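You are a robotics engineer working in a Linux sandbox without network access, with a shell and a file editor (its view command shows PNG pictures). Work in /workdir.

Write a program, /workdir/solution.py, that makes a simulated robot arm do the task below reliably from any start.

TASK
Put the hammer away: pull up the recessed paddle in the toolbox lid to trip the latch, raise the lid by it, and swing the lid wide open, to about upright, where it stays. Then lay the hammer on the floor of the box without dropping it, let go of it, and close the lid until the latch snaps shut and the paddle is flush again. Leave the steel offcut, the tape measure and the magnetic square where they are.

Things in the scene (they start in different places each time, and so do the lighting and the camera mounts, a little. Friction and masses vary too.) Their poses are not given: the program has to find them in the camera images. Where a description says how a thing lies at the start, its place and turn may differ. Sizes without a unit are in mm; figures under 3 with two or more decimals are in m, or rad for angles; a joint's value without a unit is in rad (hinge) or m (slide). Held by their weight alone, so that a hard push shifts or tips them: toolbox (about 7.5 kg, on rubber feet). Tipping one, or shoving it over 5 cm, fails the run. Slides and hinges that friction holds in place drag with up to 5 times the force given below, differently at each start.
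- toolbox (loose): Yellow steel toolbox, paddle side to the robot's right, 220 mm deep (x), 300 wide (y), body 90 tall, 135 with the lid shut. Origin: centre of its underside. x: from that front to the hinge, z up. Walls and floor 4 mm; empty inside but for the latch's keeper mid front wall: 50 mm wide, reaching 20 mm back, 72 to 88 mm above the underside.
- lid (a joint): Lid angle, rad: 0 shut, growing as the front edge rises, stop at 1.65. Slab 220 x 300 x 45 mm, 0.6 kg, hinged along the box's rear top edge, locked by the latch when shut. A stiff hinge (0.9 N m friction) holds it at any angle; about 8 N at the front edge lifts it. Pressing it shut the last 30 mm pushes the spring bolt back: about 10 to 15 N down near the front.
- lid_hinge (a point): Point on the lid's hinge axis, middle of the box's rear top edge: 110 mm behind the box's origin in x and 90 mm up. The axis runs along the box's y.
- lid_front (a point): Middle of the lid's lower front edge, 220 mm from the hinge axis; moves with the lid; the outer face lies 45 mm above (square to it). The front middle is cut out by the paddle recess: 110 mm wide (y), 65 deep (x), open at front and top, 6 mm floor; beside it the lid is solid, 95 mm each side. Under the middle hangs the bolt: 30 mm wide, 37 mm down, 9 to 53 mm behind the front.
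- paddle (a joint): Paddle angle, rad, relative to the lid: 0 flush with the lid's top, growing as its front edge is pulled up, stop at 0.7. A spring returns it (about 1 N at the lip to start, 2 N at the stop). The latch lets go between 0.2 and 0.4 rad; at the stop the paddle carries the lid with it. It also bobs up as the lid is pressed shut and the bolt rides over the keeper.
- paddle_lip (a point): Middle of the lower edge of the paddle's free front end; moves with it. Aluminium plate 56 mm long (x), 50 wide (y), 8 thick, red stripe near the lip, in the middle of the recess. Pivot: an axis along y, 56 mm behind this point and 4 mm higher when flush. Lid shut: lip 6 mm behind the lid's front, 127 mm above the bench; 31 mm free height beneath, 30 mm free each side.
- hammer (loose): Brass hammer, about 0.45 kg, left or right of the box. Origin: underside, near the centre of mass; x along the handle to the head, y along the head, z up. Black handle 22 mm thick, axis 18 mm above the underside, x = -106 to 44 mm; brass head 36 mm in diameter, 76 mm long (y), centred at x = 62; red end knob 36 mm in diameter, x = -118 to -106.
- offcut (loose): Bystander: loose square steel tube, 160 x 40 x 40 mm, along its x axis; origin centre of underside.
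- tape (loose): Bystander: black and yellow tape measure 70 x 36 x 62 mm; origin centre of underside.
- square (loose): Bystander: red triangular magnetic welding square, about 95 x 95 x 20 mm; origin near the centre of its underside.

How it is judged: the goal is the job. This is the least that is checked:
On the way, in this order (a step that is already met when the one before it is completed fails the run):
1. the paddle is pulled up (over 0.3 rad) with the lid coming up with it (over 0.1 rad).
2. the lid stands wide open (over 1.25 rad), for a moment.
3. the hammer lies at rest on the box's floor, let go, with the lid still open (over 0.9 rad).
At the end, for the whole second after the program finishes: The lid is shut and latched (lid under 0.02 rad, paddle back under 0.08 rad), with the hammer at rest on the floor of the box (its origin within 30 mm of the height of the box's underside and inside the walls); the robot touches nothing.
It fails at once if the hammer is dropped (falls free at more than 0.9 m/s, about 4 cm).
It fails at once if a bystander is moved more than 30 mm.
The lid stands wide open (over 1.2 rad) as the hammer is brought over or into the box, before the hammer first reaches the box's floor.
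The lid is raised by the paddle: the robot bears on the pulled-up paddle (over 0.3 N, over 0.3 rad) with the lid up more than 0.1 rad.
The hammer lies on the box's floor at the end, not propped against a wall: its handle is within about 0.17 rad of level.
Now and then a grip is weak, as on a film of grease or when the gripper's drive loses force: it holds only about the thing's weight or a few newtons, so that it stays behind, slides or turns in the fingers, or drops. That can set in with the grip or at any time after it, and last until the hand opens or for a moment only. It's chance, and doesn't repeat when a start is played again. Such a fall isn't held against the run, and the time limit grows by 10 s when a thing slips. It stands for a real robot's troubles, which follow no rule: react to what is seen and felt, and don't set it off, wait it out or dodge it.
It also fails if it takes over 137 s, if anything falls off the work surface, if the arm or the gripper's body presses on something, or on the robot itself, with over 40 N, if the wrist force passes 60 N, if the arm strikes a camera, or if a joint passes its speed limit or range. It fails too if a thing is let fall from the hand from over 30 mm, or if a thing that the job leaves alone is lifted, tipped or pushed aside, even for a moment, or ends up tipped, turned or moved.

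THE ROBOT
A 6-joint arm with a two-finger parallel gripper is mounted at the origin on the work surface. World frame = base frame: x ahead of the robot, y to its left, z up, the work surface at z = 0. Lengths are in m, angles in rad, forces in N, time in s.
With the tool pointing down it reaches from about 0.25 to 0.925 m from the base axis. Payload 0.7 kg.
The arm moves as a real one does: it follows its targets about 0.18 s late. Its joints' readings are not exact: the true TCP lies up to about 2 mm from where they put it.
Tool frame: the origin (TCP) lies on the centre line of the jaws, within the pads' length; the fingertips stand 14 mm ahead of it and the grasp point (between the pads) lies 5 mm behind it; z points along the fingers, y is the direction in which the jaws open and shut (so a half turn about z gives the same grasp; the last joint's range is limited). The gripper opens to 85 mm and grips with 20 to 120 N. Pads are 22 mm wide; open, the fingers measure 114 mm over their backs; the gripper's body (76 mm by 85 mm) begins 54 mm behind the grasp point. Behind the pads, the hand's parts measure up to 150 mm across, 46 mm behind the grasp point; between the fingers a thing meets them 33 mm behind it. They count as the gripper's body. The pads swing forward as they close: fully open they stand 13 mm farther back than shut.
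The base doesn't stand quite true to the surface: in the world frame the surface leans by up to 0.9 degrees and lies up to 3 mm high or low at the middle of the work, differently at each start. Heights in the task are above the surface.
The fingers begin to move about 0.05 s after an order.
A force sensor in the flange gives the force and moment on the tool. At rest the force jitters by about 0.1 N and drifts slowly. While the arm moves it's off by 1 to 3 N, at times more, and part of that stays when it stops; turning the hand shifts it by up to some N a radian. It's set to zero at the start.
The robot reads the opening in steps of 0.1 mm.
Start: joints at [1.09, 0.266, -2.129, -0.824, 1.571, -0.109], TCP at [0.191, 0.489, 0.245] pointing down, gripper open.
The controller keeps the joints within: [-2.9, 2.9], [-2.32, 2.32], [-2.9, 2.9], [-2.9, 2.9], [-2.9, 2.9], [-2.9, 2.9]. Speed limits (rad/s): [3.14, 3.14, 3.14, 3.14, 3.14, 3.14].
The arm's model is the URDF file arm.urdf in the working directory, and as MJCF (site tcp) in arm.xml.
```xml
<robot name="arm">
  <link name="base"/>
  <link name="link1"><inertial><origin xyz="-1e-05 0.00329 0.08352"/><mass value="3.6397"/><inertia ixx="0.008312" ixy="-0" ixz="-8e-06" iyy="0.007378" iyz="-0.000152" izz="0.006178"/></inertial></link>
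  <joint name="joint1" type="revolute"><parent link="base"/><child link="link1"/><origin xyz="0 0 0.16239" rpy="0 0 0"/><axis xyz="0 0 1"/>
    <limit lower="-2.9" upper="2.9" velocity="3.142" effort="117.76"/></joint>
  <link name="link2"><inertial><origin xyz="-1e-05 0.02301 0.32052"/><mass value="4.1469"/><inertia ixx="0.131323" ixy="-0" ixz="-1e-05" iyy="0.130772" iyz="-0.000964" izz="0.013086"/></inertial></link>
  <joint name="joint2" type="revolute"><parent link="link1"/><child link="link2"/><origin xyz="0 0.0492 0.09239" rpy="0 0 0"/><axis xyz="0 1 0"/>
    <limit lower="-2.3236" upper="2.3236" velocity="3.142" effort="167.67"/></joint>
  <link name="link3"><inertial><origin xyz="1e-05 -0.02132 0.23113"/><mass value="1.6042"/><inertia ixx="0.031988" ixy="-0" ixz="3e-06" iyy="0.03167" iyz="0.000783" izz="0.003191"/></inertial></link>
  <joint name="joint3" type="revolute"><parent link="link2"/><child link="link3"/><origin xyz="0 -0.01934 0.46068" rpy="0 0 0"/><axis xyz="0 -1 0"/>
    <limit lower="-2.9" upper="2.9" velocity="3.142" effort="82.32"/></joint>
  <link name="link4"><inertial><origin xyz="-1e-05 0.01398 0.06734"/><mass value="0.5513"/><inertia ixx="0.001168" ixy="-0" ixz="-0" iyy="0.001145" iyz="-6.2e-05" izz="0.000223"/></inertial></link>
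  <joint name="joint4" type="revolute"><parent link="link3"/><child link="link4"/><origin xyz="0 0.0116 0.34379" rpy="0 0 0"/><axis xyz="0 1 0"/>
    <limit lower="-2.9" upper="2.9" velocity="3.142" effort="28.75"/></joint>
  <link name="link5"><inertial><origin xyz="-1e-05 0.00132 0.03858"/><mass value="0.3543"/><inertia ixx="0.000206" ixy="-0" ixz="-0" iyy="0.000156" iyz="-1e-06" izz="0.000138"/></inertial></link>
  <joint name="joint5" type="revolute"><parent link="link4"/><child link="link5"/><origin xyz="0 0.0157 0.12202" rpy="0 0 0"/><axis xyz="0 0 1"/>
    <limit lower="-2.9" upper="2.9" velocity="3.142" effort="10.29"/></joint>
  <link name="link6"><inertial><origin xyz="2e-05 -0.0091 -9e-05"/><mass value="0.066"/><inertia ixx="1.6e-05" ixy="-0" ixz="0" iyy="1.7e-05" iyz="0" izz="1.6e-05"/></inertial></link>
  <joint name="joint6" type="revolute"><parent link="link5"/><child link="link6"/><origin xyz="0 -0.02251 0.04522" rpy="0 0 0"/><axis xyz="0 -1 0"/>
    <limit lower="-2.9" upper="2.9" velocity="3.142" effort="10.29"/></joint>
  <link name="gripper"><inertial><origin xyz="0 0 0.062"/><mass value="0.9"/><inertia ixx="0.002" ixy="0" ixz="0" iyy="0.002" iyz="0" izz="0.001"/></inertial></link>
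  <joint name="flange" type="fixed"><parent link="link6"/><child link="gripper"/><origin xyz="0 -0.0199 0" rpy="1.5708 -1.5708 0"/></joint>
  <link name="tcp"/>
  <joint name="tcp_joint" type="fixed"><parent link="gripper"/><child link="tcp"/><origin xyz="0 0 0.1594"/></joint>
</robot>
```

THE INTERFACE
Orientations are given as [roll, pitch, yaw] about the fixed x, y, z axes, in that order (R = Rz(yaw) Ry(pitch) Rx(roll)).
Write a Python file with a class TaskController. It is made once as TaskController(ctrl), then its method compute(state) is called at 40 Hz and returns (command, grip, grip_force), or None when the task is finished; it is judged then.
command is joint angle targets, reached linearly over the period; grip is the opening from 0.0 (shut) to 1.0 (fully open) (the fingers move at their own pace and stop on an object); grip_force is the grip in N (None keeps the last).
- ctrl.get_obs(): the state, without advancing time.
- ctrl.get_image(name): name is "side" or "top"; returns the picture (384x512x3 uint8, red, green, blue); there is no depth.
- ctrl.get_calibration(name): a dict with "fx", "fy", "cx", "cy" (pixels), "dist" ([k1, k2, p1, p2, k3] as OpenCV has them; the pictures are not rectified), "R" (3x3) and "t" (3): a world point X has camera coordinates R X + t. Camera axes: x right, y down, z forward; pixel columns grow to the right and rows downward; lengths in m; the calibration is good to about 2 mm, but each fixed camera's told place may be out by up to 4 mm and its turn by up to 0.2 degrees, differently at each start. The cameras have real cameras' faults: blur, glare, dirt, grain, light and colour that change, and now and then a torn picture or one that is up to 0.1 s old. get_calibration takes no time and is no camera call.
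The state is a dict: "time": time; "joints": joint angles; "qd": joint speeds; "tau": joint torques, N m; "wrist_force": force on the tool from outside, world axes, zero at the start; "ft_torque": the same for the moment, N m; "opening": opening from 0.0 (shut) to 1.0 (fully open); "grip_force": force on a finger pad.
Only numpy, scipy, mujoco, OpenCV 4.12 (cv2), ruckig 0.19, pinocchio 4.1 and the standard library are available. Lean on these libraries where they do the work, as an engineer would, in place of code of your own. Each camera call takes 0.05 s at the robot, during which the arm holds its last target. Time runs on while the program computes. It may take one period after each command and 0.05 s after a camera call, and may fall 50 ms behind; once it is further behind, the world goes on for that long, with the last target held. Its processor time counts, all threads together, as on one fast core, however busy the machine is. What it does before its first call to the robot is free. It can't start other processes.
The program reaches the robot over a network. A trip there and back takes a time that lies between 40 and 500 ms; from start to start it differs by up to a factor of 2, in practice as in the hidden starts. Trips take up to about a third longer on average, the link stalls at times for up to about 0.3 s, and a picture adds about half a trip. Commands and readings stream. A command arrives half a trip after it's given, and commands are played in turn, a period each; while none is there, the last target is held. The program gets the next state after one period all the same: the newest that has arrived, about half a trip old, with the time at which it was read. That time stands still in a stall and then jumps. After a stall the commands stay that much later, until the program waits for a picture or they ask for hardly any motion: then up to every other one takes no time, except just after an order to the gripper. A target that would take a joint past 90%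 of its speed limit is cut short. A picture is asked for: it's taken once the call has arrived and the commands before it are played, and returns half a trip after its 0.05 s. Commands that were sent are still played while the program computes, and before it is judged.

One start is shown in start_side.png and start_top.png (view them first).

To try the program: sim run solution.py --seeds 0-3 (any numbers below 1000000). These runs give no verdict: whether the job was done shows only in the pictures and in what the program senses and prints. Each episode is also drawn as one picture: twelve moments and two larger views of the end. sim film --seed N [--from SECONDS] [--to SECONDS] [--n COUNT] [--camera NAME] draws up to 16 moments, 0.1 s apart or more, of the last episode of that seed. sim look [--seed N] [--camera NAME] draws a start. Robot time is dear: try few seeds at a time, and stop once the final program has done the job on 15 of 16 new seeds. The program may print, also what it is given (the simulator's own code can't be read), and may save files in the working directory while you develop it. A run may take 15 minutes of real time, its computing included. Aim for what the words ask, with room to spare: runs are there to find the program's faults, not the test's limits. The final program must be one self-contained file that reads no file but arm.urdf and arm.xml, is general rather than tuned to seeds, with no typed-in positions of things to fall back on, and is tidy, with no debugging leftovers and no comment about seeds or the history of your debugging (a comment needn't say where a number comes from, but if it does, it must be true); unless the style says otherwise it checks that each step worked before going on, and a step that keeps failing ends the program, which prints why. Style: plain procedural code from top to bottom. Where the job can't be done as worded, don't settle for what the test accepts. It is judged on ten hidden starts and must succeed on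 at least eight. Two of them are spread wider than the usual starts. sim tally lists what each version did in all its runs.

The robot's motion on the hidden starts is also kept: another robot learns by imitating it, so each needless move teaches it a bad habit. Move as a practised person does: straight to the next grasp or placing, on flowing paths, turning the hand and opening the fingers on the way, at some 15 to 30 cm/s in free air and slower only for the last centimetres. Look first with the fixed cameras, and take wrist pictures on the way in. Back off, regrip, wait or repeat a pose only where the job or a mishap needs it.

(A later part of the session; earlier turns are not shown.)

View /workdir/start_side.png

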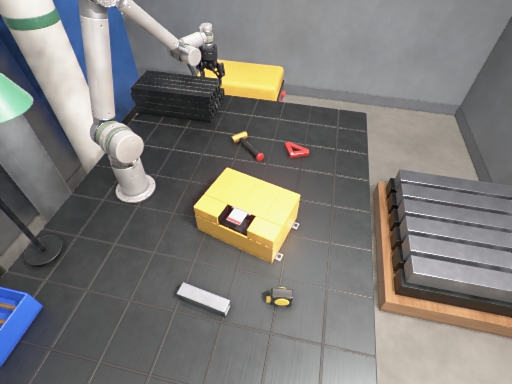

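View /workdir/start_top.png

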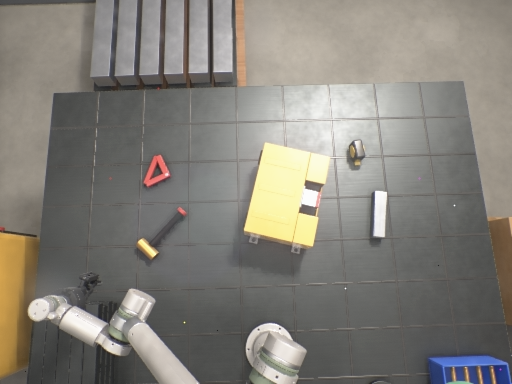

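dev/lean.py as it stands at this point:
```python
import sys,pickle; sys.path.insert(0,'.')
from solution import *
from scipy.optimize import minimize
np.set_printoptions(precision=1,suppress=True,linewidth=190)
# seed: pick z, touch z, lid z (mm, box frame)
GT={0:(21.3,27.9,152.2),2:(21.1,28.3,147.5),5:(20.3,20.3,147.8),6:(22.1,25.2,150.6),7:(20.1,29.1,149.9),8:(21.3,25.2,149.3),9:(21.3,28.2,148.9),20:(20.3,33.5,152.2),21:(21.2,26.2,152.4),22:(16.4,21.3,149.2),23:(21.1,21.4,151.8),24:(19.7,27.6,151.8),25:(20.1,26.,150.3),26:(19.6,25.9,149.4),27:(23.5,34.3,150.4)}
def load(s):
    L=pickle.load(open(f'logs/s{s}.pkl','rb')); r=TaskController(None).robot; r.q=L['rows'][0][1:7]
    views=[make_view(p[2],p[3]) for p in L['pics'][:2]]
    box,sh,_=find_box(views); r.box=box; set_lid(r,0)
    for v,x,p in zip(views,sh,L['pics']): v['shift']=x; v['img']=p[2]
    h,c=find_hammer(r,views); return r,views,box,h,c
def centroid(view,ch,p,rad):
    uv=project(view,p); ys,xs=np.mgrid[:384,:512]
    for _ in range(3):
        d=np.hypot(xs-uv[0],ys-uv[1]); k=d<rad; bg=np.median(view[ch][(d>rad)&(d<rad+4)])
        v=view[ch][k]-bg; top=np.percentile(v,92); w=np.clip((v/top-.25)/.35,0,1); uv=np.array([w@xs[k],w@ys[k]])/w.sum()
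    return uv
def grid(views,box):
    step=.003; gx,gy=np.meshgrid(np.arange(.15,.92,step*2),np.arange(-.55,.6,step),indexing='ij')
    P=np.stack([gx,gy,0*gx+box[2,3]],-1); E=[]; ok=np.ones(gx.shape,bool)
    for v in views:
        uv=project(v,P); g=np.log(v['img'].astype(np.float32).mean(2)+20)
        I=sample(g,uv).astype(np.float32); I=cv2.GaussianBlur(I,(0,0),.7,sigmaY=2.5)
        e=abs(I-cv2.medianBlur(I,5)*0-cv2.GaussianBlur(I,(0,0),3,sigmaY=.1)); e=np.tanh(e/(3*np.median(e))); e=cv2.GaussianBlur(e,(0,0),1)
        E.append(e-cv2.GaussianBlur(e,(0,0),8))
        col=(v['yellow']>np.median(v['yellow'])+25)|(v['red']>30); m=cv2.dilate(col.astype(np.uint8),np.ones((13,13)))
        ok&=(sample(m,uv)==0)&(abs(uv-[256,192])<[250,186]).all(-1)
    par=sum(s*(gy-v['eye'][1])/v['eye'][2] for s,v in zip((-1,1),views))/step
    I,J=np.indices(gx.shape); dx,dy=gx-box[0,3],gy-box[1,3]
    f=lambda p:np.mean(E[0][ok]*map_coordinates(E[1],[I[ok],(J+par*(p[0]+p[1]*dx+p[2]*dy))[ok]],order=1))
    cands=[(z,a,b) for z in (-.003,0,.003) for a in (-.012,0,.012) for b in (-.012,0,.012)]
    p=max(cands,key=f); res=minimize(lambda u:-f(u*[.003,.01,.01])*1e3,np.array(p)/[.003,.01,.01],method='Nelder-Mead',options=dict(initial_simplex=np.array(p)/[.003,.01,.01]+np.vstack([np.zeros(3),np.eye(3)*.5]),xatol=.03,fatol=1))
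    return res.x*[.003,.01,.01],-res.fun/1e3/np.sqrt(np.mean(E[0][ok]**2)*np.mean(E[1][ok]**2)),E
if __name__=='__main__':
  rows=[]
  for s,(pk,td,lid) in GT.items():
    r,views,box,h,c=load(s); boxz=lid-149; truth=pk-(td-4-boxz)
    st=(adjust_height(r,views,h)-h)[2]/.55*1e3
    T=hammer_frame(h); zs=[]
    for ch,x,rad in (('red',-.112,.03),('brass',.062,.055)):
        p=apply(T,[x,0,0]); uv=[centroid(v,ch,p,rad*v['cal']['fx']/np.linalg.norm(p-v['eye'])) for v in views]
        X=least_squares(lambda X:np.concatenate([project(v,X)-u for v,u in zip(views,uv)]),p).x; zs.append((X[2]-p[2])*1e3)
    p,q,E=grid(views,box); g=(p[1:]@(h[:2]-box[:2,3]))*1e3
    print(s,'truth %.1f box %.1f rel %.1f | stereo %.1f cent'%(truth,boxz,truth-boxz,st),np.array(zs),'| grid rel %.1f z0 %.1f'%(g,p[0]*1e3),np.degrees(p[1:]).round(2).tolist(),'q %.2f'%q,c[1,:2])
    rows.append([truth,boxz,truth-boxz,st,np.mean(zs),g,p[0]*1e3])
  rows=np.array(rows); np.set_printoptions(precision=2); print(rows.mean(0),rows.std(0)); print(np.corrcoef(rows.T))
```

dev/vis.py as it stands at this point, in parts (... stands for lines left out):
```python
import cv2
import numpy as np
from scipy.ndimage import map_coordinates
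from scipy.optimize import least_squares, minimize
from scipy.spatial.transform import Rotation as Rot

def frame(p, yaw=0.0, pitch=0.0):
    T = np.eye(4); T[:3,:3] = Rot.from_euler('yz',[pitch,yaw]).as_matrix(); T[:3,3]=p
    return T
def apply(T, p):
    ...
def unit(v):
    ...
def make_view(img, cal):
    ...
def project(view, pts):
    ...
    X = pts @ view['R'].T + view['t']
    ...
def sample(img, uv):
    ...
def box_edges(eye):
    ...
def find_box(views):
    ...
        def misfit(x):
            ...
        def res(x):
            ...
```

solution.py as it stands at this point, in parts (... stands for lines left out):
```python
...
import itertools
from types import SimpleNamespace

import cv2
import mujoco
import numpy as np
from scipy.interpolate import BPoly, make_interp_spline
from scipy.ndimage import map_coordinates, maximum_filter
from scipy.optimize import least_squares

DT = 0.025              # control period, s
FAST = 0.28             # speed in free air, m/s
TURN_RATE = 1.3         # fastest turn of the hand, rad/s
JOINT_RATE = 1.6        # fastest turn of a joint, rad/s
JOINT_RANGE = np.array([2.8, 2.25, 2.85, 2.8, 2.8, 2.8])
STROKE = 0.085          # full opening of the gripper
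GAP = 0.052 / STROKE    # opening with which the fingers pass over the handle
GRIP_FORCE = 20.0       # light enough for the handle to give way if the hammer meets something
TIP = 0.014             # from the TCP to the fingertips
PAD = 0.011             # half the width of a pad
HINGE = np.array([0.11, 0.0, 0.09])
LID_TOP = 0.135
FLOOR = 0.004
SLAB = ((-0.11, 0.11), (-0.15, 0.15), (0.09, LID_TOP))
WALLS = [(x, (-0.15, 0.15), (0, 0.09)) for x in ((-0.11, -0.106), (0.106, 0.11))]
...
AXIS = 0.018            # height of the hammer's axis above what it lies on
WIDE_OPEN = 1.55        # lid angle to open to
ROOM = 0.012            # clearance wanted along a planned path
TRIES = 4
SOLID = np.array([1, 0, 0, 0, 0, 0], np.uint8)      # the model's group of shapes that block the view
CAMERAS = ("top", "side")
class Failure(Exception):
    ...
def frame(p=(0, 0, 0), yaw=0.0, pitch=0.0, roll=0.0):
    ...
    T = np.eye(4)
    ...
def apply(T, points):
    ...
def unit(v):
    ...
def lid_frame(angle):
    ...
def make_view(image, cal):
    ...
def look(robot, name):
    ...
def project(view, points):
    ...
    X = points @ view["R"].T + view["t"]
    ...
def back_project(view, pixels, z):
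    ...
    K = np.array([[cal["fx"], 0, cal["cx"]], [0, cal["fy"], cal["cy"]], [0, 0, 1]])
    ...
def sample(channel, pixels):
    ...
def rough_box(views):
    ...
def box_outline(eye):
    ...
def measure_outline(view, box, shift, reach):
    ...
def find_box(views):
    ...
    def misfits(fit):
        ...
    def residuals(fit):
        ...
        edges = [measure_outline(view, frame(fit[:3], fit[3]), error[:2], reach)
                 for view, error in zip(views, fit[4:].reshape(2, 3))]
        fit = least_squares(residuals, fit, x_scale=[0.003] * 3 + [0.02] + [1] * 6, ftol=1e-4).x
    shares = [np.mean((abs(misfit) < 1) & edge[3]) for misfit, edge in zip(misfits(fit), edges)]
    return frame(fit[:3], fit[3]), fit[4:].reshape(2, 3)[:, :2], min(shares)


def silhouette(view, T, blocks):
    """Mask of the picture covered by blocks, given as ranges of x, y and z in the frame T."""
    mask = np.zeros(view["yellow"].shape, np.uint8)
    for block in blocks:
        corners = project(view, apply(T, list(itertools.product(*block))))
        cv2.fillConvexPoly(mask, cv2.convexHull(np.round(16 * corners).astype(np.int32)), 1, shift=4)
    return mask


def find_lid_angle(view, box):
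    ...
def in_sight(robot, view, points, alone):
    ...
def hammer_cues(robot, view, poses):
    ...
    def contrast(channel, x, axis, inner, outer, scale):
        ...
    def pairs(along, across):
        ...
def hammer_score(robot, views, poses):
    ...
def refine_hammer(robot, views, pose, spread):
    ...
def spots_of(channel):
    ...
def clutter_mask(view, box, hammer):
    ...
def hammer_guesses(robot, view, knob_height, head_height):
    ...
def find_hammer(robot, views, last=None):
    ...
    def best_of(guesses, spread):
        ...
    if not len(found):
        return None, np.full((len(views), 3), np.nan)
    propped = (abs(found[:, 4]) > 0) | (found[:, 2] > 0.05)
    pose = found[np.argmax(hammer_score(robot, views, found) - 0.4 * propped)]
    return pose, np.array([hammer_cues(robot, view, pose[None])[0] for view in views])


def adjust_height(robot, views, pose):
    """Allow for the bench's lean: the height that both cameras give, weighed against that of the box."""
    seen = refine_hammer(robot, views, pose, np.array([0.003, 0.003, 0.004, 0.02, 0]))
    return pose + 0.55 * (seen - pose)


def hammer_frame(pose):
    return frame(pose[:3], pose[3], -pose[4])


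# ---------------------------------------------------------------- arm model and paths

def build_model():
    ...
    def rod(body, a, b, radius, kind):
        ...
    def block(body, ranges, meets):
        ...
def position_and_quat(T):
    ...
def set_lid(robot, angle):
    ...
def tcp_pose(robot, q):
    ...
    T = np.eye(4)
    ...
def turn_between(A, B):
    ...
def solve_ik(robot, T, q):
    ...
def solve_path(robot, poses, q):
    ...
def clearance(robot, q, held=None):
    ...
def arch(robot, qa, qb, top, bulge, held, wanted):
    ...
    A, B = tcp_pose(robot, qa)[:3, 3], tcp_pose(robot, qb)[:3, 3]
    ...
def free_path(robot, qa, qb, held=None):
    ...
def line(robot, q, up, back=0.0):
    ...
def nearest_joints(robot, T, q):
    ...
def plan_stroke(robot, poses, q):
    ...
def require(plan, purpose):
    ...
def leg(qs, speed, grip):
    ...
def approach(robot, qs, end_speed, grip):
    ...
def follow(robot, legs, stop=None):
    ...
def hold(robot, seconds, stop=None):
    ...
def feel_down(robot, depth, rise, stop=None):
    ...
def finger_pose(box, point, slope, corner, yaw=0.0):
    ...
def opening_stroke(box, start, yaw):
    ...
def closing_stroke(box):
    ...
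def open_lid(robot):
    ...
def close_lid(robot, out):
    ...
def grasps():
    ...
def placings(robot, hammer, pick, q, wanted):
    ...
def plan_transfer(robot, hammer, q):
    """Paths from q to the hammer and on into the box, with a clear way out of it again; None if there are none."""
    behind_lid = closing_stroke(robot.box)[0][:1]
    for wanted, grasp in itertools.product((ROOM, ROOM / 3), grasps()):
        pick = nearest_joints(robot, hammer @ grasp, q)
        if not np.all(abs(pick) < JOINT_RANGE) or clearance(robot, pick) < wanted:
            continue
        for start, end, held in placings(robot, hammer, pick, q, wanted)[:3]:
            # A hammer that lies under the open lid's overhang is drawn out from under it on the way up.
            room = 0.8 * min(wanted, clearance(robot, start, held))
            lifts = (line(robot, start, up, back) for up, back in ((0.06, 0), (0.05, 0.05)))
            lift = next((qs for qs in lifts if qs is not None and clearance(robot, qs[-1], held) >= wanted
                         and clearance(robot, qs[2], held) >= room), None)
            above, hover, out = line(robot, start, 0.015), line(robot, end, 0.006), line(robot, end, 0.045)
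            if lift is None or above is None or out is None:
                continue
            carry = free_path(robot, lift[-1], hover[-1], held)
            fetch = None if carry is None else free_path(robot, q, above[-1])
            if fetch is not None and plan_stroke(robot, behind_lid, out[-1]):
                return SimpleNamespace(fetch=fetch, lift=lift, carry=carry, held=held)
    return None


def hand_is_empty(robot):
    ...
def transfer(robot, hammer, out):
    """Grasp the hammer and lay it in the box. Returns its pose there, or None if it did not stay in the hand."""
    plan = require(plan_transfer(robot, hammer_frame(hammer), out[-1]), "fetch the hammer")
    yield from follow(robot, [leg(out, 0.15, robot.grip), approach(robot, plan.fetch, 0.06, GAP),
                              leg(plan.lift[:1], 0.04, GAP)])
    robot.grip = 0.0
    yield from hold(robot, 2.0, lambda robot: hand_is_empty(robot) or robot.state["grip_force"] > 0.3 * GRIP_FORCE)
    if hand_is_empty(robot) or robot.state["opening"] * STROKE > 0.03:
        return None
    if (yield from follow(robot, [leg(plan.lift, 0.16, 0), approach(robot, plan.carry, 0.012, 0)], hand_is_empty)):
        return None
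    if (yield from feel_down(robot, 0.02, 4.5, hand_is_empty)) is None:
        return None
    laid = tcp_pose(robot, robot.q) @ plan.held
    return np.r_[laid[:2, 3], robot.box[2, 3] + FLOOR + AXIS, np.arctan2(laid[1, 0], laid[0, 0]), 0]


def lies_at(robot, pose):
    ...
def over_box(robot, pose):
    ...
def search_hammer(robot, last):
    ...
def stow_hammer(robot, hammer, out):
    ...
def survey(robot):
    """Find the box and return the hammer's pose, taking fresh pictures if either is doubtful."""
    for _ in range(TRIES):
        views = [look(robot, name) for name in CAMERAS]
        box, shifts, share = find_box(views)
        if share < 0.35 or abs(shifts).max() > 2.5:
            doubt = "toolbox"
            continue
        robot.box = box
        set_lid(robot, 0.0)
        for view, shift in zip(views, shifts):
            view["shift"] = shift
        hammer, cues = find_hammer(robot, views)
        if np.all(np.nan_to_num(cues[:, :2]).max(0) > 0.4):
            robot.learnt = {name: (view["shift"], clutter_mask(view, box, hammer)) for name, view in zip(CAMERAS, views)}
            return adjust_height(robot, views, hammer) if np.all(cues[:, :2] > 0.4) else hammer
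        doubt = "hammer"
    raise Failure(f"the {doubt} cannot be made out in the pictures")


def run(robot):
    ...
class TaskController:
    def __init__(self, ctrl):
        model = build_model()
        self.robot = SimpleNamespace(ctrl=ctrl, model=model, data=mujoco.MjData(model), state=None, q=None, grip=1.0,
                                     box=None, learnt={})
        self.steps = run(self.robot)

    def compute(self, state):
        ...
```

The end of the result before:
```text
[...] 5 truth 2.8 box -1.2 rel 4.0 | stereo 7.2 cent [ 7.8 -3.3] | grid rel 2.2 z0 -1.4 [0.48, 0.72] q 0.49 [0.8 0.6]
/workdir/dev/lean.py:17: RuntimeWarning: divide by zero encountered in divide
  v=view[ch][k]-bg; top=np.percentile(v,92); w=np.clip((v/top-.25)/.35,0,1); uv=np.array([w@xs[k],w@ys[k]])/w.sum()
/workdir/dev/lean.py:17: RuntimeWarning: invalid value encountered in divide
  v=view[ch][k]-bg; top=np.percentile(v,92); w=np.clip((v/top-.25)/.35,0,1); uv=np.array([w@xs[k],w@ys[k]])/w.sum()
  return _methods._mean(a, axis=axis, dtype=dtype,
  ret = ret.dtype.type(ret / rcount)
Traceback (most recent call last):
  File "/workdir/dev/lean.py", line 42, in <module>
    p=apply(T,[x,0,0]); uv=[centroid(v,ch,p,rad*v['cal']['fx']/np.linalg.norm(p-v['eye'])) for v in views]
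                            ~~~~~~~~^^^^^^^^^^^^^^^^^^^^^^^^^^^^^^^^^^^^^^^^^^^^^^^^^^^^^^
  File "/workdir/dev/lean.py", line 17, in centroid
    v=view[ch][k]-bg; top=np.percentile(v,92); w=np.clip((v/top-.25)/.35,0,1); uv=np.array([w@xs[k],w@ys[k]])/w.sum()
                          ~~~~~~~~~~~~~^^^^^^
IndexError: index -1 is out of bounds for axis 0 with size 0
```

```bash
cd /workdir; sed -i "s/    for ch,x,rad in (('red'/    for ch,x,rad in [] if not (c[:,:2]>.65).all() else (('red'/; s/np.mean(zs),g/np.mean(zs or [0]),g/" dev/lean.py; python dev/lean.py
```

```text
0 truth 0.6 box 3.2 rel -2.6 | stereo 3.8 cent [-2.1  1.5] | grid rel -0.0 z0 -0.1 [0.0, 0.0] q 0.60 [0.9 0.9]
2 truth -4.7 box -1.5 rel -3.2 | stereo -5.0 cent [-1.2  1.7] | grid rel -2.0 z0 -1.8 [-0.06, 0.46] q 0.42 [0.9 0.8]
5 truth 2.8 box -1.2 rel 4.0 | stereo 7.2 cent [] | grid rel 2.2 z0 -1.4 [0.48, 0.72] q 0.49 [0.8 0.6]
6 truth 2.5 box 1.6 rel 0.9 | stereo 4.3 cent [] | grid rel 1.4 z0 6.1 [-1.45, 0.17] q 0.28 [nan 0.8]
7 truth -4.1 box 0.9 rel -5.0 | stereo -6.1 cent [-3.7 -1.4] | grid rel -2.8 z0 -3.0 [0.37, 0.36] q 0.54 [0.9 0.9]
8 truth 0.4 box 0.3 rel 0.1 | stereo 8.8 cent [] | grid rel -0.5 z0 -1.6 [-0.09, -0.17] q 0.47 [nan 0.6]
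9 truth -3.0 box -0.1 rel -2.9 | stereo 1.5 cent [] | grid rel -0.1 z0 0.3 [0.06, -0.01] q 0.30 [0.8 0.5]
20 truth -6.0 box 3.2 rel -9.2 | stereo -6.2 cent [-5.4 -7.9] | grid rel -8.4 z0 0.1 [0.64, -0.96] q 0.57 [0.9 0.8]
21 truth 2.4 box 3.4 rel -1.0 | stereo 1.7 cent [2.6 3.7] | grid rel -0.5 z0 0.5 [-0.82, -0.46] q 0.40 [0.9 0.8]
22 truth -0.7 box 0.2 rel -0.9 | stereo -7.1 cent [4.1 2.6] | grid rel 3.6 z0 -0.7 [-0.55, 0.21] q 0.61 [0.9 0.7]
23 truth 6.5 box 2.8 rel 3.7 | stereo 1.0 cent [4.6 7.6] | grid rel 0.3 z0 3.3 [0.92, -0.22] q 0.48 [1.  0.9]
24 truth -1.1 box 2.8 rel -3.9 | stereo -0.7 cent [-4.1 -1.2] | grid rel -7.1 z0 -2.6 [0.49, 1.26] q 0.55 [0.9 0.9]
25 truth -0.6 box 1.3 rel -1.9 | stereo 5.5 cent [7.6 3.4] | grid rel 2.8 z0 0.9 [-1.33, -0.15] q 0.46 [0.9 0.9]
26 truth -1.9 box 0.4 rel -2.3 | stereo -1.4 cent [ 3.4 -2.3] | grid rel -1.5 z0 -2.0 [0.37, -0.02] q 0.64 [0.9 0.7]
27 truth -5.4 box 1.4 rel -6.8 | stereo 5.5 cent [6.4 1.4] | grid rel -4.1 z0 2.2 [0.4, 0.35] q 0.46 [0.9 0.9]
[-0.82  1.25 -2.07  0.87  0.72 -1.13  0.02] [3.38 1.54 3.4  4.97 3.21 3.28 2.34]
[[ 1.    0.21  0.9   0.45  0.49  0.58  0.4 ]
 [ 0.21  1.   -0.24 -0.01 -0.06 -0.38  0.33]
 [ 0.9  -0.24  1.    0.46  0.52  0.75  0.25]
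 [ 0.45 -0.01  0.46  1.    0.36  0.34  0.34]
 [ 0.49 -0.06  0.52  0.36  1.    0.66  0.4 ]
 [ 0.58 -0.38  0.75  0.34  0.66  1.    0.27]
 [ 0.4   0.33  0.25  0.34  0.4   0.27  1.  ]]
```

```bash
cd /workdir; python - <<'E'
s=open('solution.py').read()
def rep(a,b):
    global s
    assert s.count(a)==1,a
    s=s.replace(a,b)
a=s.index("def adjust_height("); b=s.index("def hammer_frame(")
s=s[:a]+s[b:]
rep("            return adjust_height(robot, views, hammer) if np.all(cues[:, :2] > 0.4) else hammer\n","            robot.lean = find_lean(views, box)\n            return hammer\n")
rep("box=None, learnt={})","box=None, lean=None, learnt={})")
rep("import least_squares","import least_squares, minimize")
rep('''def silhouette(''','''def find_lean(views, box):
    """The bench's slope along x and y: the plane on which its markings coincide in the two views."""
    step = 0.003
    gx, gy = np.meshgrid(np.arange(0.15, 0.92, 2 * step), np.arange(-0.55, 0.6, step), indexing="ij")
    grid = np.stack([gx, gy, np.full_like(gx, box[2, 3])], -1)
    markings, bare = [], np.ones(gx.shape, bool)
    for view in views:
        pixels = project(view, grid)
        flat = cv2.GaussianBlur(sample(np.log(20 - view["dark"]), pixels), (0, 0), 0.5, sigmaY=2.5)
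        lines = abs(flat - cv2.GaussianBlur(flat, (0, 0), 3, sigmaY=0.1))
        lines = cv2.GaussianBlur(np.tanh(lines / (3 * np.median(lines) + 1e-6)), (0, 0), 1)
        markings.append(lines - cv2.GaussianBlur(lines, (0, 0), 8))
        coloured = maximum_filter(view["brass"] > np.median(view["brass"]) + 35, 13)
        bare &= (sample(coloured.astype(np.float32), pixels) == 0) & (abs(pixels - [256, 192]) < [250, 186]).all(-1)
    rows, cols = np.nonzero(bare)
    top, side = ((gy[bare] - view["eye"][1]) / view["eye"][2] for view in views)
    # A plane is its height at the box in units of 3 mm and its two slopes in hundredths.
    shifts = np.c_[np.full(len(rows), 0.3), gx[bare] - box[0, 3], gy[bare] - box[1, 3]] * ((side - top) / step / 100)[:, None]

    def mismatch(plane):
        return -markings[0][bare] @ map_coordinates(markings[1], [rows, cols + shifts @ plane], order=1)

    plane = np.array(min(itertools.product((0, -1, 1), repeat=3), key=mismatch), float)
    simplex = plane + 0.5 * np.eye(4, 3, -1)
    plane = minimize(mismatch, plane, method="Nelder-Mead", options=dict(initial_simplex=simplex, xatol=0.05, fatol=np.inf)).x
    return 0.75 * np.clip(plane[1:] / 100, -0.016, 0.016)       # the estimate is noisy, so it is drawn towards level


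def silhouette(''')
rep('''    plan = require(plan_transfer(robot, hammer_frame(hammer), out[-1]), "fetch the hammer")
''','''    lying = hammer_frame(hammer)
    if hammer[4] == 0:
        lying[2, 3] += robot.lean @ (hammer[:2] - robot.box[:2, 3])
    plan = require(plan_transfer(robot, lying, out[-1]), "fetch the hammer")
''')
rep("line(robot, end, 0.006)","line(robot, end, 0.0065)")
open('solution.py','w').write(s)
E
cat > dev/lean2.py <<'E'
import sys,time; sys.path.insert(0,'dev')
from lean import *
rows=[]
for s,(pk,td,lid) in GT.items():
    r,views,box,h,c=load(s); boxz=lid-149; truth=pk-(td-4-boxz); t=time.process_time()
    l=find_lean(views,box); rows.append([truth-boxz,l@(h[:2]-box[:2,3])*1e3,truth,time.process_time()-t])
R=np.array(rows); print(R.T); e=R[:,0]-R[:,1]; print(e.mean(),e.std(),e.min(),e.max()); e=R[:,2]-R[:,1]; print(e.mean(),e.std(),e.min(),e.max())
E
python dev/lean2.py; cat solution.py
```

```text
[[-2.6 -3.2  4.   0.9 -5.   0.1 -2.9 -9.2 -1.  -0.9  3.7 -3.9 -1.9 -2.3 -6.8]
 [ 0.  -1.5  1.9  3.1 -2.1 -0.   0.  -6.1  0.7  0.   2.2 -4.   3.1 -1.4  0. ]
 [ 0.6 -4.7  2.8  2.5 -4.1  0.4 -3.  -6.   2.4 -0.7  6.5 -1.1 -0.6 -1.9 -5.4]
 [ 0.3  0.2  0.3  0.2  0.2  0.2  0.2  0.3  0.2  0.2  0.2  0.2  0.3  0.2  0.2]]
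-1.7925078290881074 2.241029378496686 -6.799999999999997 2.1343064028275904
-0.5458411624214377 2.501422663373005 -5.3999999999999915 4.282493175899408
"""Put the hammer away in the toolbox.

The shut fingers hook under the paddle and swing the lid open, the hammer is laid on the
floor of the box, and the fingertips push the lid shut. The steps are generators that
yield one command per control period; run() at the end of the file strings them together.
"""
import itertools
from types import SimpleNamespace

import cv2
import mujoco
import numpy as np
from scipy.interpolate import BPoly, make_interp_spline
from scipy.ndimage import map_coordinates, maximum_filter
from scipy.optimize import least_squares, minimize

DT = 0.025              # control period, s
FAST = 0.28             # speed in free air, m/s
TURN_RATE = 1.3         # fastest turn of the hand, rad/s
JOINT_RATE = 1.6        # fastest turn of a joint, rad/s
JOINT_RANGE = np.array([2.8, 2.25, 2.85, 2.8, 2.8, 2.8])
STROKE = 0.085          # full opening of the gripper
GAP = 0.052 / STROKE    # opening with which the fingers pass over the handle
GRIP_FORCE = 20.0       # light enough for the handle to give way if the hammer meets something
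TIP = 0.014             # from the TCP to the fingertips
PAD = 0.011             # half the width of a pad
HINGE = np.array([0.11, 0.0, 0.09])
LID_TOP = 0.135
FLOOR = 0.004
SLAB = ((-0.11, 0.11), (-0.15, 0.15), (0.09, LID_TOP))
WALLS = [(x, (-0.15, 0.15), (0, 0.09)) for x in ((-0.11, -0.106), (0.106, 0.11))]
WALLS += [((-0.11, 0.11), y, (0, 0.09)) for y in ((-0.15, -0.146), (0.146, 0.15))]
AXIS = 0.018            # height of the hammer's axis above what it lies on
WIDE_OPEN = 1.55        # lid angle to open to
ROOM = 0.012            # clearance wanted along a planned path
TRIES = 4
SOLID = np.array([1, 0, 0, 0, 0, 0], np.uint8)      # the model's group of shapes that block the view
CAMERAS = ("top", "side")


class Failure(Exception):
    """A step that cannot be done; the message says why."""


# ---------------------------------------------------------------- geometry

def frame(p=(0, 0, 0), yaw=0.0, pitch=0.0, roll=0.0):
    quat, R = np.zeros(4), np.zeros(9)
    mujoco.mju_euler2Quat(quat, [roll, pitch, yaw], "XYZ")
    mujoco.mju_quat2Mat(R, quat)
    T = np.eye(4)
    T[:3, :3], T[:3, 3] = R.reshape(3, 3), p
    return T


def apply(T, points):
    return np.asarray(points) @ T[:3, :3].T + T[:3, 3]


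def unit(v):
    return v / np.linalg.norm(v, axis=-1, keepdims=True)


def lid_frame(angle):
    """Carries points of the shut lid, in the box's frame, to where they are at this angle."""
    return frame(HINGE, pitch=angle) @ frame(-HINGE)


# ---------------------------------------------------------------- vision

def make_view(image, cal):
    r, g, b = cv2.GaussianBlur(image.astype(np.float32), (0, 0), 0.8).transpose(2, 0, 1)
    R, t = np.array(cal["R"]), np.array(cal["t"])
    red = r - g - np.clip(g - b, 0, np.maximum(r - g, 0))       # without the red that brass and paint have
    return dict(cal=cal, R=R, t=t, eye=-R.T @ t, shift=np.zeros(2), yellow=g - b, red=red, brass=r - b, dark=-(r + g) / 2)


def look(robot, name):
    view = make_view(robot.ctrl.get_image(name), robot.ctrl.get_calibration(name))
    if name in robot.learnt:
        view["shift"], clutter = robot.learnt[name]
        for colour in ("red", "brass"):
            view[colour][clutter] = np.median(view[colour][::4, ::4])
    return view


def project(view, points):
    """Pixels of an array of world points of any shape."""
    cal = view["cal"]
    k1, k2, p1, p2, k3 = cal["dist"]
    X = points @ view["R"].T + view["t"]
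    x, y = X[..., 0] / X[..., 2], X[..., 1] / X[..., 2]
    r2 = x * x + y * y
    s = 1 + r2 * (k1 + r2 * (k2 + r2 * k3))
    u = x * s + 2 * p1 * x * y + p2 * (r2 + 2 * x * x)
    v = y * s + 2 * p2 * x * y + p1 * (r2 + 2 * y * y)
    return np.stack([cal["fx"] * u + cal["cx"], cal["fy"] * v + cal["cy"]], -1) + view["shift"]


def back_project(view, pixels, z):
    cal = view["cal"]
    K = np.array([[cal["fx"], 0, cal["cx"]], [0, cal["fy"], cal["cy"]], [0, 0, 1]])
    xy = cv2.undistortPoints((pixels - view["shift"])[:, None], K, np.array(cal["dist"]))[:, 0]
    rays = np.c_[xy, np.ones(len(xy))] @ view["R"]
    return view["eye"] + rays * ((z - view["eye"][2]) / rays[:, 2:])


def sample(channel, pixels):
    return map_coordinates(channel, [pixels[..., 1], pixels[..., 0]], order=1, mode="nearest")


def rough_box(views):
    """x, y and yaw at which the shape of the shut lid best covers the yellow in all views."""
    step, half = 0.008, 27
    gx, gy = np.meshgrid(np.arange(0.0, 1.1, step), np.arange(-0.6, 0.6, step), indexing="ij")
    grid = np.stack([gx, gy, np.full_like(gx, LID_TOP)], -1)
    seen = np.zeros(gx.shape, np.float32)
    for view in views:
        yellow = sample(view["yellow"], project(view, grid))
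        seen += np.clip((yellow - np.median(yellow) - 10) / 30, 0, 1)
    tx, ty = np.mgrid[-half:half + 1, -half:half + 1] * step
    found = []
    for yaw in np.radians(np.arange(30, 151, 4)):
        x, y = tx * np.cos(yaw) + ty * np.sin(yaw), ty * np.cos(yaw) - tx * np.sin(yaw)
        lid = (abs(x) < 0.11) & (abs(y) < 0.15) & ~((x < -0.045) & (abs(y) < 0.055))
        match = cv2.matchTemplate(seen, (lid - lid.mean()).astype(np.float32), cv2.TM_CCORR)
        i, j = np.unravel_index(match.argmax(), match.shape)
        found.append((match[i, j], gx[i + half, j + half], gy[i + half, j + half], yaw))
    return max(found)[1:]


def box_outline(eye):
    """Points where the shut box's yellow ends as seen from eye, all in the box's frame.

    With each point come one a little farther along its edge and one inside the yellow.
    """
    ends = np.array([[-0.11, -0.15, 0], [0.11, 0.15, LID_TOP]])
    facing = np.array([eye < ends[0], eye > ends[1]])
    edges = [([-0.045, -0.055, LID_TOP], [-0.045, 0.055, LID_TOP], [0, 0, LID_TOP])]
    edges += [([-0.11, y, LID_TOP], [-0.045, y, LID_TOP], [-0.08, 2 * y, LID_TOP]) for y in (-0.055, 0.055)]
    for k, si, sj in itertools.product(range(3), (0, 1), (0, 1)):
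        i, j = (k + 1) % 3, (k + 2) % 3
        if facing[si, i] != facing[sj, j]:
            a, b = ends.copy()
            a[i] = b[i] = ends[si, i]
            a[j] = b[j] = ends[sj, j]
            edges.append((a, b, ends.mean(0)))
    rows = []
    for a, b, inside in np.array(edges):
        length = np.linalg.norm(b - a)
        for s in np.arange(0.012, length - 0.008, 0.008):
            p = a + (b - a) * s / length
            if not (p[0] < -0.109 and abs(p[1]) < 0.065 and p[2] > 0.1):
                rows.append((p, p + 0.01 * (b - a), inside))
    return np.array(rows).transpose(1, 0, 2)


def measure_outline(view, box, shift, reach):
    """Search across the expected outline, up to reach pixels, for the steepest drop in yellow."""
    outline = box_outline(apply(np.linalg.inv(box), view["eye"]))
    at, ahead, inside = project(view, apply(box, outline)) + shift
    along = unit(ahead - at)
    out = along[:, ::-1] * [1, -1]
    out *= np.sign(np.sum(out * (at - inside), 1, keepdims=True))
    s = np.arange(-reach - 1, reach + 1.01, 0.25)
    lines = at[:, None] + s[:, None] * out[:, None]
    profile = np.mean([sample(view["yellow"], lines + d * along[:, None]) for d in (-1.5, 0, 1.5)], 0)
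    drop = profile[:, :-8] - profile[:, 8:]
    weight = np.maximum(drop - 0.7 * drop.max(1, keepdims=True), 1e-9)
    edge = at + out * (weight @ s[4:-4] / weight.sum(1))[:, None]
    return outline[0], edge, out, drop.max(1) > 10


def find_box(views):
    """The shut box's frame, each camera's pointing error in pixels, and how much of the outline fits."""
    x, y, yaw = rough_box(views)
    fit = np.r_[x, y, 0, yaw, np.zeros(6)]      # pose, then per camera a shift and a blur of the edge

    def misfits(fit):
        box = frame(fit[:3], fit[3])
        return [np.sum((project(view, apply(box, points)) + error[:2] - edge) * out, 1) + error[2]
                for view, error, (points, edge, out, _) in zip(views, fit[4:].reshape(2, 3), edges)]

    def residuals(fit):
        r = np.concatenate([misfit[edge[3]] for misfit, edge in zip(misfits(fit), edges)])
        return np.r_[0.6 * r / (1 + 2 * r * r) ** 0.375, fit[2] / 0.0022, fit[4:] / 0.9]

    for reach in (7, 4, 2.5):
        edges = [measure_outline(view, frame(fit[:3], fit[3]), error[:2], reach)
                 for view, error in zip(views, fit[4:].reshape(2, 3))]
        fit = least_squares(residuals, fit, x_scale=[0.003] * 3 + [0.02] + [1] * 6, ftol=1e-4).x
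    shares = [np.mean((abs(misfit) < 1) & edge[3]) for misfit, edge in zip(misfits(fit), edges)]
    return frame(fit[:3], fit[3]), fit[4:].reshape(2, 3)[:, :2], min(shares)


def find_lean(views, box):
    """The bench's slope along x and y: the plane on which its markings coincide in the two views."""
    step = 0.003
    gx, gy = np.meshgrid(np.arange(0.15, 0.92, 2 * step), np.arange(-0.55, 0.6, step), indexing="ij")
    grid = np.stack([gx, gy, np.full_like(gx, box[2, 3])], -1)
    markings, bare = [], np.ones(gx.shape, bool)
    for view in views:
        pixels = project(view, grid)
        flat = cv2.GaussianBlur(sample(np.log(20 - view["dark"]), pixels), (0, 0), 0.5, sigmaY=2.5)
        lines = abs(flat - cv2.GaussianBlur(flat, (0, 0), 3, sigmaY=0.1))
        lines = cv2.GaussianBlur(np.tanh(lines / (3 * np.median(lines) + 1e-6)), (0, 0), 1)
        markings.append(lines - cv2.GaussianBlur(lines, (0, 0), 8))
        coloured = maximum_filter(view["brass"] > np.median(view["brass"]) + 35, 13)
        bare &= (sample(coloured.astype(np.float32), pixels) == 0) & (abs(pixels - [256, 192]) < [250, 186]).all(-1)
    rows, cols = np.nonzero(bare)
    top, side = ((gy[bare] - view["eye"][1]) / view["eye"][2] for view in views)
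    # A plane is its height at the box in units of 3 mm and its two slopes in hundredths.
    shifts = np.c_[np.full(len(rows), 0.3), gx[bare] - box[0, 3], gy[bare] - box[1, 3]] * ((side - top) / step / 100)[:, None]

    def mismatch(plane):
        return -markings[0][bare] @ map_coordinates(markings[1], [rows, cols + shifts @ plane], order=1)

    plane = np.array(min(itertools.product((0, -1, 1), repeat=3), key=mismatch), float)
    simplex = plane + 0.5 * np.eye(4, 3, -1)
    plane = minimize(mismatch, plane, method="Nelder-Mead", options=dict(initial_simplex=simplex, xatol=0.05, fatol=np.inf)).x
    return 0.75 * np.clip(plane[1:] / 100, -0.016, 0.016)       # the estimate is noisy, so it is drawn towards level


def silhouette(view, T, blocks):
    """Mask of the picture covered by blocks, given as ranges of x, y and z in the frame T."""
    mask = np.zeros(view["yellow"].shape, np.uint8)
    for block in blocks:
        corners = project(view, apply(T, list(itertools.product(*block))))
        cv2.fillConvexPoly(mask, cv2.convexHull(np.round(16 * corners).astype(np.int32)), 1, shift=4)
    return mask


def find_lid_angle(view, box):
    """The angle at which the lid best accounts for the yellow that the walls do not."""
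    bench = [(-0.2, y, 0) for y in np.linspace(-0.2, 0.2, 40)]
    yellow = view["yellow"] - np.median(sample(view["yellow"], project(view, apply(box, bench))))
    evidence = np.clip(yellow / 15 - 1, -1, 1) * (1 - silhouette(view, box, WALLS))
    angles = np.arange(0, 1.66, 0.015)
    slab = [((-0.045, 0.11), (-0.15, 0.15), (0.09, LID_TOP))]
    slab += [((-0.11, -0.045), y, (0.09, LID_TOP)) for y in ((-0.15, -0.055), (0.055, 0.15))]
    return max(angles, key=lambda angle: cv2.sumElems(evidence * silhouette(view, box @ lid_frame(angle), slab))[0])


def in_sight(robot, view, points, alone):
    """Which of the points neither the box nor the arm hides from the camera or, if alone, even stands behind."""
    tcp_pose(robot, robot.q)
    rays = points - view["eye"]
    geoms, distances = np.zeros(len(rays), np.int32), np.zeros(len(rays))
    mujoco.mj_multiRay(robot.model, robot.data, view["eye"], unit(rays).ravel(), SOLID, True, -1,
                       geoms, distances, None, len(rays), mujoco.mjMAXVAL)
    inside = (abs(project(view, points) - [256, 192]) < [252, 188]).all(1)
    return inside & ((geoms < 0) | (not alone) & (distances > np.linalg.norm(rays, axis=1)))


def hammer_cues(robot, view, poses):
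    """How well knob, head and handle stand out, from -1 to 1, or NaN where hidden.

    A pose is the origin on the hammer's axis, the yaw, and the rise of the handle towards the head.
    """
    origin, yaw, rise = poses[:, None, :3], poses[:, 3:4], poses[:, 4:5]
    handle = np.stack([np.cos(yaw) * np.cos(rise), np.sin(yaw) * np.cos(rise), np.sin(rise)], -1)
    head = np.stack([-np.sin(yaw), np.cos(yaw), 0 * yaw], -1)

    def contrast(channel, x, axis, inner, outer, scale):
        centre = origin + x * handle
        across = unit(np.cross(axis, centre - view["eye"]))
        inner, outer = (sample(view[channel], project(view, centre + at[:, :1] * axis + at[:, 1:] * across))
                        for at in (np.array(inner) / 1000, np.array(outer) / 1000))
        shows = in_sight(robot, view, centre[:, 0], alone=channel == "brass")       # brass is lost against the paint
        return np.where(shows, np.tanh((inner - outer) / scale).mean(1), np.nan)

    def pairs(along, across):
        return list(itertools.product(along, (-across, across)))

    grip = range(-60, 61, 30)
    return np.stack([
        contrast("red", -0.112, handle, pairs((0, 0, 0), 8), pairs((-24, 24), 10) + pairs((0,), 28), 50),
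        contrast("brass", 0.062, head, pairs((-24, 0, 24), 11) + pairs((-31, 31), 7),
                 pairs((-24, 0, 24), 26) + pairs((-50, 50), 7), 50),
        contrast("dark", -0.03, handle, pairs(grip, 5), pairs(grip, 18), 30)], 1)


def hammer_score(robot, views, poses):
    """Parts that should show and do not count against a pose; knob and head seen together count for it."""
    cues = np.array([hammer_cues(robot, view, poses) for view in views])
    together = np.nan_to_num(cues[..., :2]).max(0).min(1)
    return np.nan_to_num(cues - [0.3, 0.3, 0]).sum(0) @ [1, 1, 0.5] + together


def refine_hammer(robot, views, pose, spread):
    rng = np.random.default_rng(0)
    for _ in range(6):
        poses = pose + spread * rng.standard_normal((160, 5))
        elite = poses[np.argsort(-hammer_score(robot, views, poses))[:20]]
        pose, spread = elite.mean(0), 1.15 * elite.std(0)
    return pose


def spots_of(channel):
    return cv2.GaussianBlur(channel, (0, 0), 1.2) - cv2.GaussianBlur(channel, (0, 0), 5)


def clutter_mask(view, box, hammer):
    """The coloured things that are neither the shut box nor the hammer; they stay put and can be ignored."""
< truncated lines 311-543 >
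... *legs])
    poses = [tcp_pose(robot, row[:6]) for row in rows]
    times = [0.0]
    for a, b, A, B in zip(rows, rows[1:], poses, poses[1:]):
        times.append(times[-1] + max(np.linalg.norm(B[:3, 3] - A[:3, 3]) / b[7], 1e-6,
                                     np.linalg.norm(turn_between(A, B)) / TURN_RATE, abs(b - a)[:6].max() / JOINT_RATE))
    window = np.hanning(21)[1:-1]
    ticks = np.arange(1 - len(window), times[-1] / DT + len(window)) * DT
    targets = np.transpose([np.convolve(np.interp(ticks, times, column), window / window.sum(), "valid")
                            for column in rows.T[:7]])
    for target in targets:
        step = target[:6] - robot.q
        robot.q, robot.grip = target[:6], float(np.clip(target[6], 0, 1))
        yield
        if stop and stop(robot):
            for share in np.linspace(0.85, 0, 7):
                robot.q = robot.q + share * step
                yield
            return True
    return False


def hold(robot, seconds, stop=None):
    for _ in range(round(seconds / DT)):
        yield
        if stop and stop(robot):
            return


def feel_down(robot, depth, rise, stop=None):
    """Creep down until the upward force has grown by rise. Returns the TCP's height there, or None.

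    The target is kept only a little below where the arm was last read to be, which bounds
    the force however late the readings are.
    """
    start, top = robot.q, tcp_pose(robot, robot.q)[2, 3]
    down = (require(line(robot, start, -depth), "feel its way down")[-1] - start) / depth
    first, least, gone, track = robot.state["wrist_force"][2], np.inf, 0.0, {}
    while gone < depth and not (stop and stop(robot)):
        z, force = tcp_pose(robot, robot.state["joints"])[2, 3], robot.state["wrist_force"][2]
        track[robot.state["time"]] = z
        (t0, z0), (t1, z1) = list(track.items())[-4:][0], (robot.state["time"], z)
        if z0 - z1 < 0.008 * (t1 - t0):
            least = min(least, force)
        if force > min(least + rise, first + 28):
            robot.q = np.array(robot.state["joints"])
            return z
        lead = z - (top - gone)
        gone += DT * np.clip((0.003 - lead) / 0.15, 0.0015, 0.008)
        robot.q = start + gone * down
        yield
    return None


# ---------------------------------------------------------------- the lid

def finger_pose(box, point, slope, corner, yaw=0.0):
    """TCP pose that puts a corner of the shut fingertips on a point in the box's frame.

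    The fingers point backwards, slope below level; corner is 1 for the upper or rear corner, else -1.
    """
    return box @ frame(point, yaw, np.pi / 2 + slope) @ frame((corner * PAD, 0, -TIP))


def opening_stroke(box, start, yaw):
    """Poses and speeds that scoop under the paddle's lip, lift it to its stop and swing the lid up from start."""
    slope = 0.55 + min(start, 1.0)
    scoop = [(-0.142, 0, 0.124), (-0.134, 0, 0.113), (-0.118, 0, 0.112),
             (-0.104, 0, 0.118), (-0.094, 0, 0.123), (-0.088, 0, 0.137)]
    poses = [finger_pose(box, point, slope, 1, yaw) for point in apply(lid_frame(start), scoop)]
    speeds = [0.08, 0.08, 0.06, 0.04, 0.04, 0.05]
    paddle = frame((-0.048, 0, 0.131), pitch=0.7)
    for share in np.linspace(0, 1, 25):
        # The fingertip drifts towards the lip, so that friction does not wedge it under the paddle.
        point = apply(lid_frame(start + share * (WIDE_OPEN - start)) @ paddle, (-0.028 - 0.011 * share, 0, -0.004))
        poses.append(finger_pose(box, point, slope + share * (np.pi / 2 - slope), 1, yaw * (1 - share)))
        speeds.append(min(0.16, 0.05 + 0.8 * share, 0.07 + 0.8 * (1 - share)))
    return poses, speeds


def closing_stroke(box):
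    """Poses and speeds that push the lid from behind, beside the recess, until it is all but shut."""
    y = min((0.09, -0.09), key=lambda y: abs(np.linalg.norm(apply(box, (0, y, 0))) - 0.56))
    poses, speeds = [], []
    for angle in np.linspace(WIDE_OPEN + 0.14, 0.028, 34):
        share = angle / WIDE_OPEN
        point = apply(lid_frame(angle), (-0.092 + 0.018 * share, y, LID_TOP))
        poses.append(finger_pose(box, point, np.pi / 2 + 0.3 * share, -1))
        speeds.append(min(0.18, 0.07 + 0.3 * max(0, WIDE_OPEN - angle), 0.02 + 0.45 * angle))
    return poses, speeds


def open_lid(robot):
    """Returns, with the fingers still under the paddle, the joints along the line that draws them out."""
    angle, out = 0.0, np.array([robot.q])
    for _ in range(TRIES):
        for yaw in (0, -0.2, 0.2, -0.35):       # square to the box unless that is out of reach
            poses, speeds = opening_stroke(robot.box, angle, yaw)
            plan = plan_stroke(robot, poses, out[-1])
            if plan:
                break
        way, stroke = require(plan, "reach the paddle")
        yield from follow(robot, [leg(out, 0.15, robot.grip), approach(robot, way, 0.09, 0), leg(stroke, speeds, 0)])
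        out = require(line(robot, robot.q, 0.055), "leave the paddle")
        hooked = robot.state["grip_force"] > 0.5        # the paddle still bears on the finger
        angle = WIDE_OPEN if hooked else find_lid_angle(look(robot, "side"), robot.box)
        if angle > 1.4:
            set_lid(robot, WIDE_OPEN)
            return out
        angle = angle if angle > 0.15 else 0.0
        set_lid(robot, angle)
        print("The lid is not wide open; hooking the paddle again.")
    raise Failure("the lid does not come up with the paddle")


def close_lid(robot, out):
    poses, speeds = closing_stroke(robot.box)
    way, stroke = require(plan_stroke(robot, poses, out[-1]), "get behind the lid")
    yield from follow(robot, [leg(out, 0.15, robot.grip), approach(robot, way, 0.09, 0), leg(stroke, speeds, 0)])
    shut = robot.box[2, 3] + LID_TOP + TIP
    for _ in range(TRIES):
        z = yield from feel_down(robot, 0.018, 9)
        if z is None or z < shut + 0.009:
            break
    yield from follow(robot, [leg(require(line(robot, robot.q, 0.06), "leave the lid"), 0.2, 0)])
    if z is None or z >= shut + 0.009:
        raise Failure("the lid was not felt to come down on the box")


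# ---------------------------------------------------------------- the hammer

def grasps():
    """TCP frames on the handle at the centre of mass, the most upright first."""
    tilts = itertools.product((0, -0.2, 0.2, -0.35, 0.35, -0.5, 0.5, -0.7, 0.62), (0, -0.15, 0.15, -0.3, 0.3))
    for pitch, roll in sorted(tilts, key=lambda tilt: abs(tilt[0]) + 3 * abs(tilt[1])):
        bite = 0.012 - 0.005 * abs(pitch) - 0.014 * abs(roll)       # how far the fingertips pass the handle's axis
        yield frame(pitch=pitch, roll=np.pi + roll) @ frame((0, 0, bite - TIP))


def placings(robot, hammer, pick, q, wanted):
    """Pairs of joints for the grasp and for the hammer on the box's floor, those with the least turning first."""
    options = []
    for half_turns in (0, -1, 1):
        start = pick + [0, 0, 0, 0, 0, half_turns * np.pi]
        if abs(start[5]) > JOINT_RANGE[5]:
            continue
        held = np.linalg.inv(tcp_pose(robot, start)) @ hammer
        # Off centre, the hand goes down beside the keeper and the bolt.
        for side, (y, turn) in itertools.product((1, -1), ((0.045, 0), (0.045, -0.3), (0.045, 0.3), (0.005, 0))):
            place = robot.box @ frame((-0.005, side * y, FLOOR + AXIS), side * np.pi / 2 + turn)
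            end = solve_ik(robot, place @ np.linalg.inv(held), start)
            room = clearance(robot, end, held) if np.all(abs(end) < JOINT_RANGE) else 0
            if room >= wanted:
                options.append((abs(start[5] - q[5]) + 1.5 * abs(end[5] - start[5]) - 100 * room - 20 * y, start, end, held))
    return [option[1:] for option in sorted(options, key=lambda option: option[0])]


def plan_transfer(robot, hammer, q):
    """Paths from q to the hammer and on into the box, with a clear way out of it again; None if there are none."""
    behind_lid = closing_stroke(robot.box)[0][:1]
    for wanted, grasp in itertools.product((ROOM, ROOM / 3), grasps()):
        pick = nearest_joints(robot, hammer @ grasp, q)
        if not np.all(abs(pick) < JOINT_RANGE) or clearance(robot, pick) < wanted:
            continue
        for start, end, held in placings(robot, hammer, pick, q, wanted)[:3]:
            # A hammer that lies under the open lid's overhang is drawn out from under it on the way up.
            room = 0.8 * min(wanted, clearance(robot, start, held))
            lifts = (line(robot, start, up, back) for up, back in ((0.06, 0), (0.05, 0.05)))
            lift = next((qs for qs in lifts if qs is not None and clearance(robot, qs[-1], held) >= wanted
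                         and clearance(robot, qs[2], held) >= room), None)
            above, hover, out = line(robot, start, 0.015), line(robot, end, 0.0065), line(robot, end, 0.045)
            if lift is None or above is None or out is None:
                continue
            carry = free_path(robot, lift[-1], hover[-1], held)
            fetch = None if carry is None else free_path(robot, q, above[-1])
            if fetch is not None and plan_stroke(robot, behind_lid, out[-1]):
                return SimpleNamespace(fetch=fetch, lift=lift, carry=carry, held=held)
    return None


def hand_is_empty(robot):
    return robot.state["opening"] * STROKE < 0.014


def transfer(robot, hammer, out):
    """Grasp the hammer and lay it in the box. Returns its pose there, or None if it did not stay in the hand."""
    lying = hammer_frame(hammer)
    if hammer[4] == 0:
        lying[2, 3] += robot.lean @ (hammer[:2] - robot.box[:2, 3])
    plan = require(plan_transfer(robot, lying, out[-1]), "fetch the hammer")
    yield from follow(robot, [leg(out, 0.15, robot.grip), approach(robot, plan.fetch, 0.06, GAP),
                              leg(plan.lift[:1], 0.04, GAP)])
    robot.grip = 0.0
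    yield from hold(robot, 2.0, lambda robot: hand_is_empty(robot) or robot.state["grip_force"] > 0.3 * GRIP_FORCE)
    if hand_is_empty(robot) or robot.state["opening"] * STROKE > 0.03:
        return None
    if (yield from follow(robot, [leg(plan.lift, 0.16, 0), approach(robot, plan.carry, 0.012, 0)], hand_is_empty)):
        return None
    if (yield from feel_down(robot, 0.02, 4.5, hand_is_empty)) is None:
        return None
    laid = tcp_pose(robot, robot.q) @ plan.held
    return np.r_[laid[:2, 3], robot.box[2, 3] + FLOOR + AXIS, np.arctan2(laid[1, 0], laid[0, 0]), 0]


def lies_at(robot, pose):
    """Whether the side camera shows the hammer's ends, as far as it can see them, at this pose."""
    view = look(robot, "side")
    pose = refine_hammer(robot, [view], pose, np.array([0.004, 0.004, 0, 0.03, 0]))
    ends = hammer_cues(robot, view, pose[None])[0, :2]
    return not np.any(ends < 0.25)


def over_box(robot, pose):
    x, y, _ = apply(np.linalg.inv(robot.box), pose[:3])
    return abs(x) < 0.11 and abs(y) < 0.15


def search_hammer(robot, last):
    """Find the hammer after a mishap, moving the arm aside only if it is in the way."""
    for attempt in range(TRIES):
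        pose, cues = find_hammer(robot, [look(robot, name) for name in CAMERAS], last)
        seen, missed = cues[:, :2] > [0.55, 0.45], cues[:, :2] < 0.2        # knob and head in each view; hidden is neither
        if seen.any() and not missed.any():
            outside = not over_box(robot, pose)
            stayed = outside and np.linalg.norm(pose[:3] - last[:3]) < 0.015
            if stayed or seen.sum() >= 3 or (outside and pose[4] == 0 and seen[0].all()):
                return pose
        if attempt > 0 and seen.any(0).all() and missed.sum() < attempt:
            return pose
        if attempt == 0:
            behind = apply(np.linalg.inv(robot.box), tcp_pose(robot, robot.q)[:3, 3])[0] > HINGE[0]
            aside = frame((0.22, 0.45 if behind else -0.42, 0.3), roll=np.pi)
            way, _ = require(plan_stroke(robot, [aside], robot.q), "get out of the cameras' view")
            yield from follow(robot, [approach(robot, way, 0.15, GAP)])
    raise Failure("the hammer slipped and cannot be found")


def stow_hammer(robot, hammer, out):
    """Returns, with the hammer let go on the box's floor, the joints along the line that lifts the hand off it."""
    for _ in range(TRIES):
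        laid = yield from transfer(robot, hammer, out)
        robot.grip = GAP
        yield from hold(robot, 0.1)
        out = require(line(robot, robot.q, 0.045), "lift the hand")
        if laid is not None and lies_at(robot, laid):
            return out
        if tcp_pose(robot, robot.q)[2, 3] < 0.08:
            yield from follow(robot, [leg(out, 0.15, GAP)])
        hammer = yield from search_hammer(robot, hammer if laid is None else laid)
        out = np.array([robot.q])
        if over_box(robot, hammer) and hammer[2] < robot.box[2, 3] + 0.035 and abs(hammer[4]) < 0.12:
            return out
        print("The hammer is not on the floor of the box; fetching it again.")
    raise Failure("the hammer keeps slipping from the fingers")


# ---------------------------------------------------------------- the job

def survey(robot):
    """Find the box and return the hammer's pose, taking fresh pictures if either is doubtful."""
    for _ in range(TRIES):
        views = [look(robot, name) for name in CAMERAS]
        box, shifts, share = find_box(views)
        if share < 0.35 or abs(shifts).max() > 2.5:
            doubt = "toolbox"
            continue
        robot.box = box
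        set_lid(robot, 0.0)
        for view, shift in zip(views, shifts):
            view["shift"] = shift
        hammer, cues = find_hammer(robot, views)
        if np.all(np.nan_to_num(cues[:, :2]).max(0) > 0.4):
            robot.learnt = {name: (view["shift"], clutter_mask(view, box, hammer)) for name, view in zip(CAMERAS, views)}
            robot.lean = find_lean(views, box)
            return hammer
        doubt = "hammer"
    raise Failure(f"the {doubt} cannot be made out in the pictures")


def run(robot):
    hammer = survey(robot)
    out = yield from open_lid(robot)
    out = yield from stow_hammer(robot, hammer, out)
    yield from close_lid(robot, out)
    print("The hammer is in the box and the lid is shut.")


class TaskController:
    def __init__(self, ctrl):
        model = build_model()
        self.robot = SimpleNamespace(ctrl=ctrl, model=model, data=mujoco.MjData(model), state=None, q=None, grip=1.0,
                                     box=None, lean=None, learnt={})
        self.steps = run(self.robot)

    def compute(self, state):
        robot = self.robot
        robot.state = state
        if robot.q is None:
            robot.q = np.array(state["joints"])
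        try:
            next(self.steps)
        except StopIteration:
            return None
        except Failure as failure:
            print(f"Stopped: {failure}.")
            return None
        return robot.q, robot.grip, GRIP_FORCE
```

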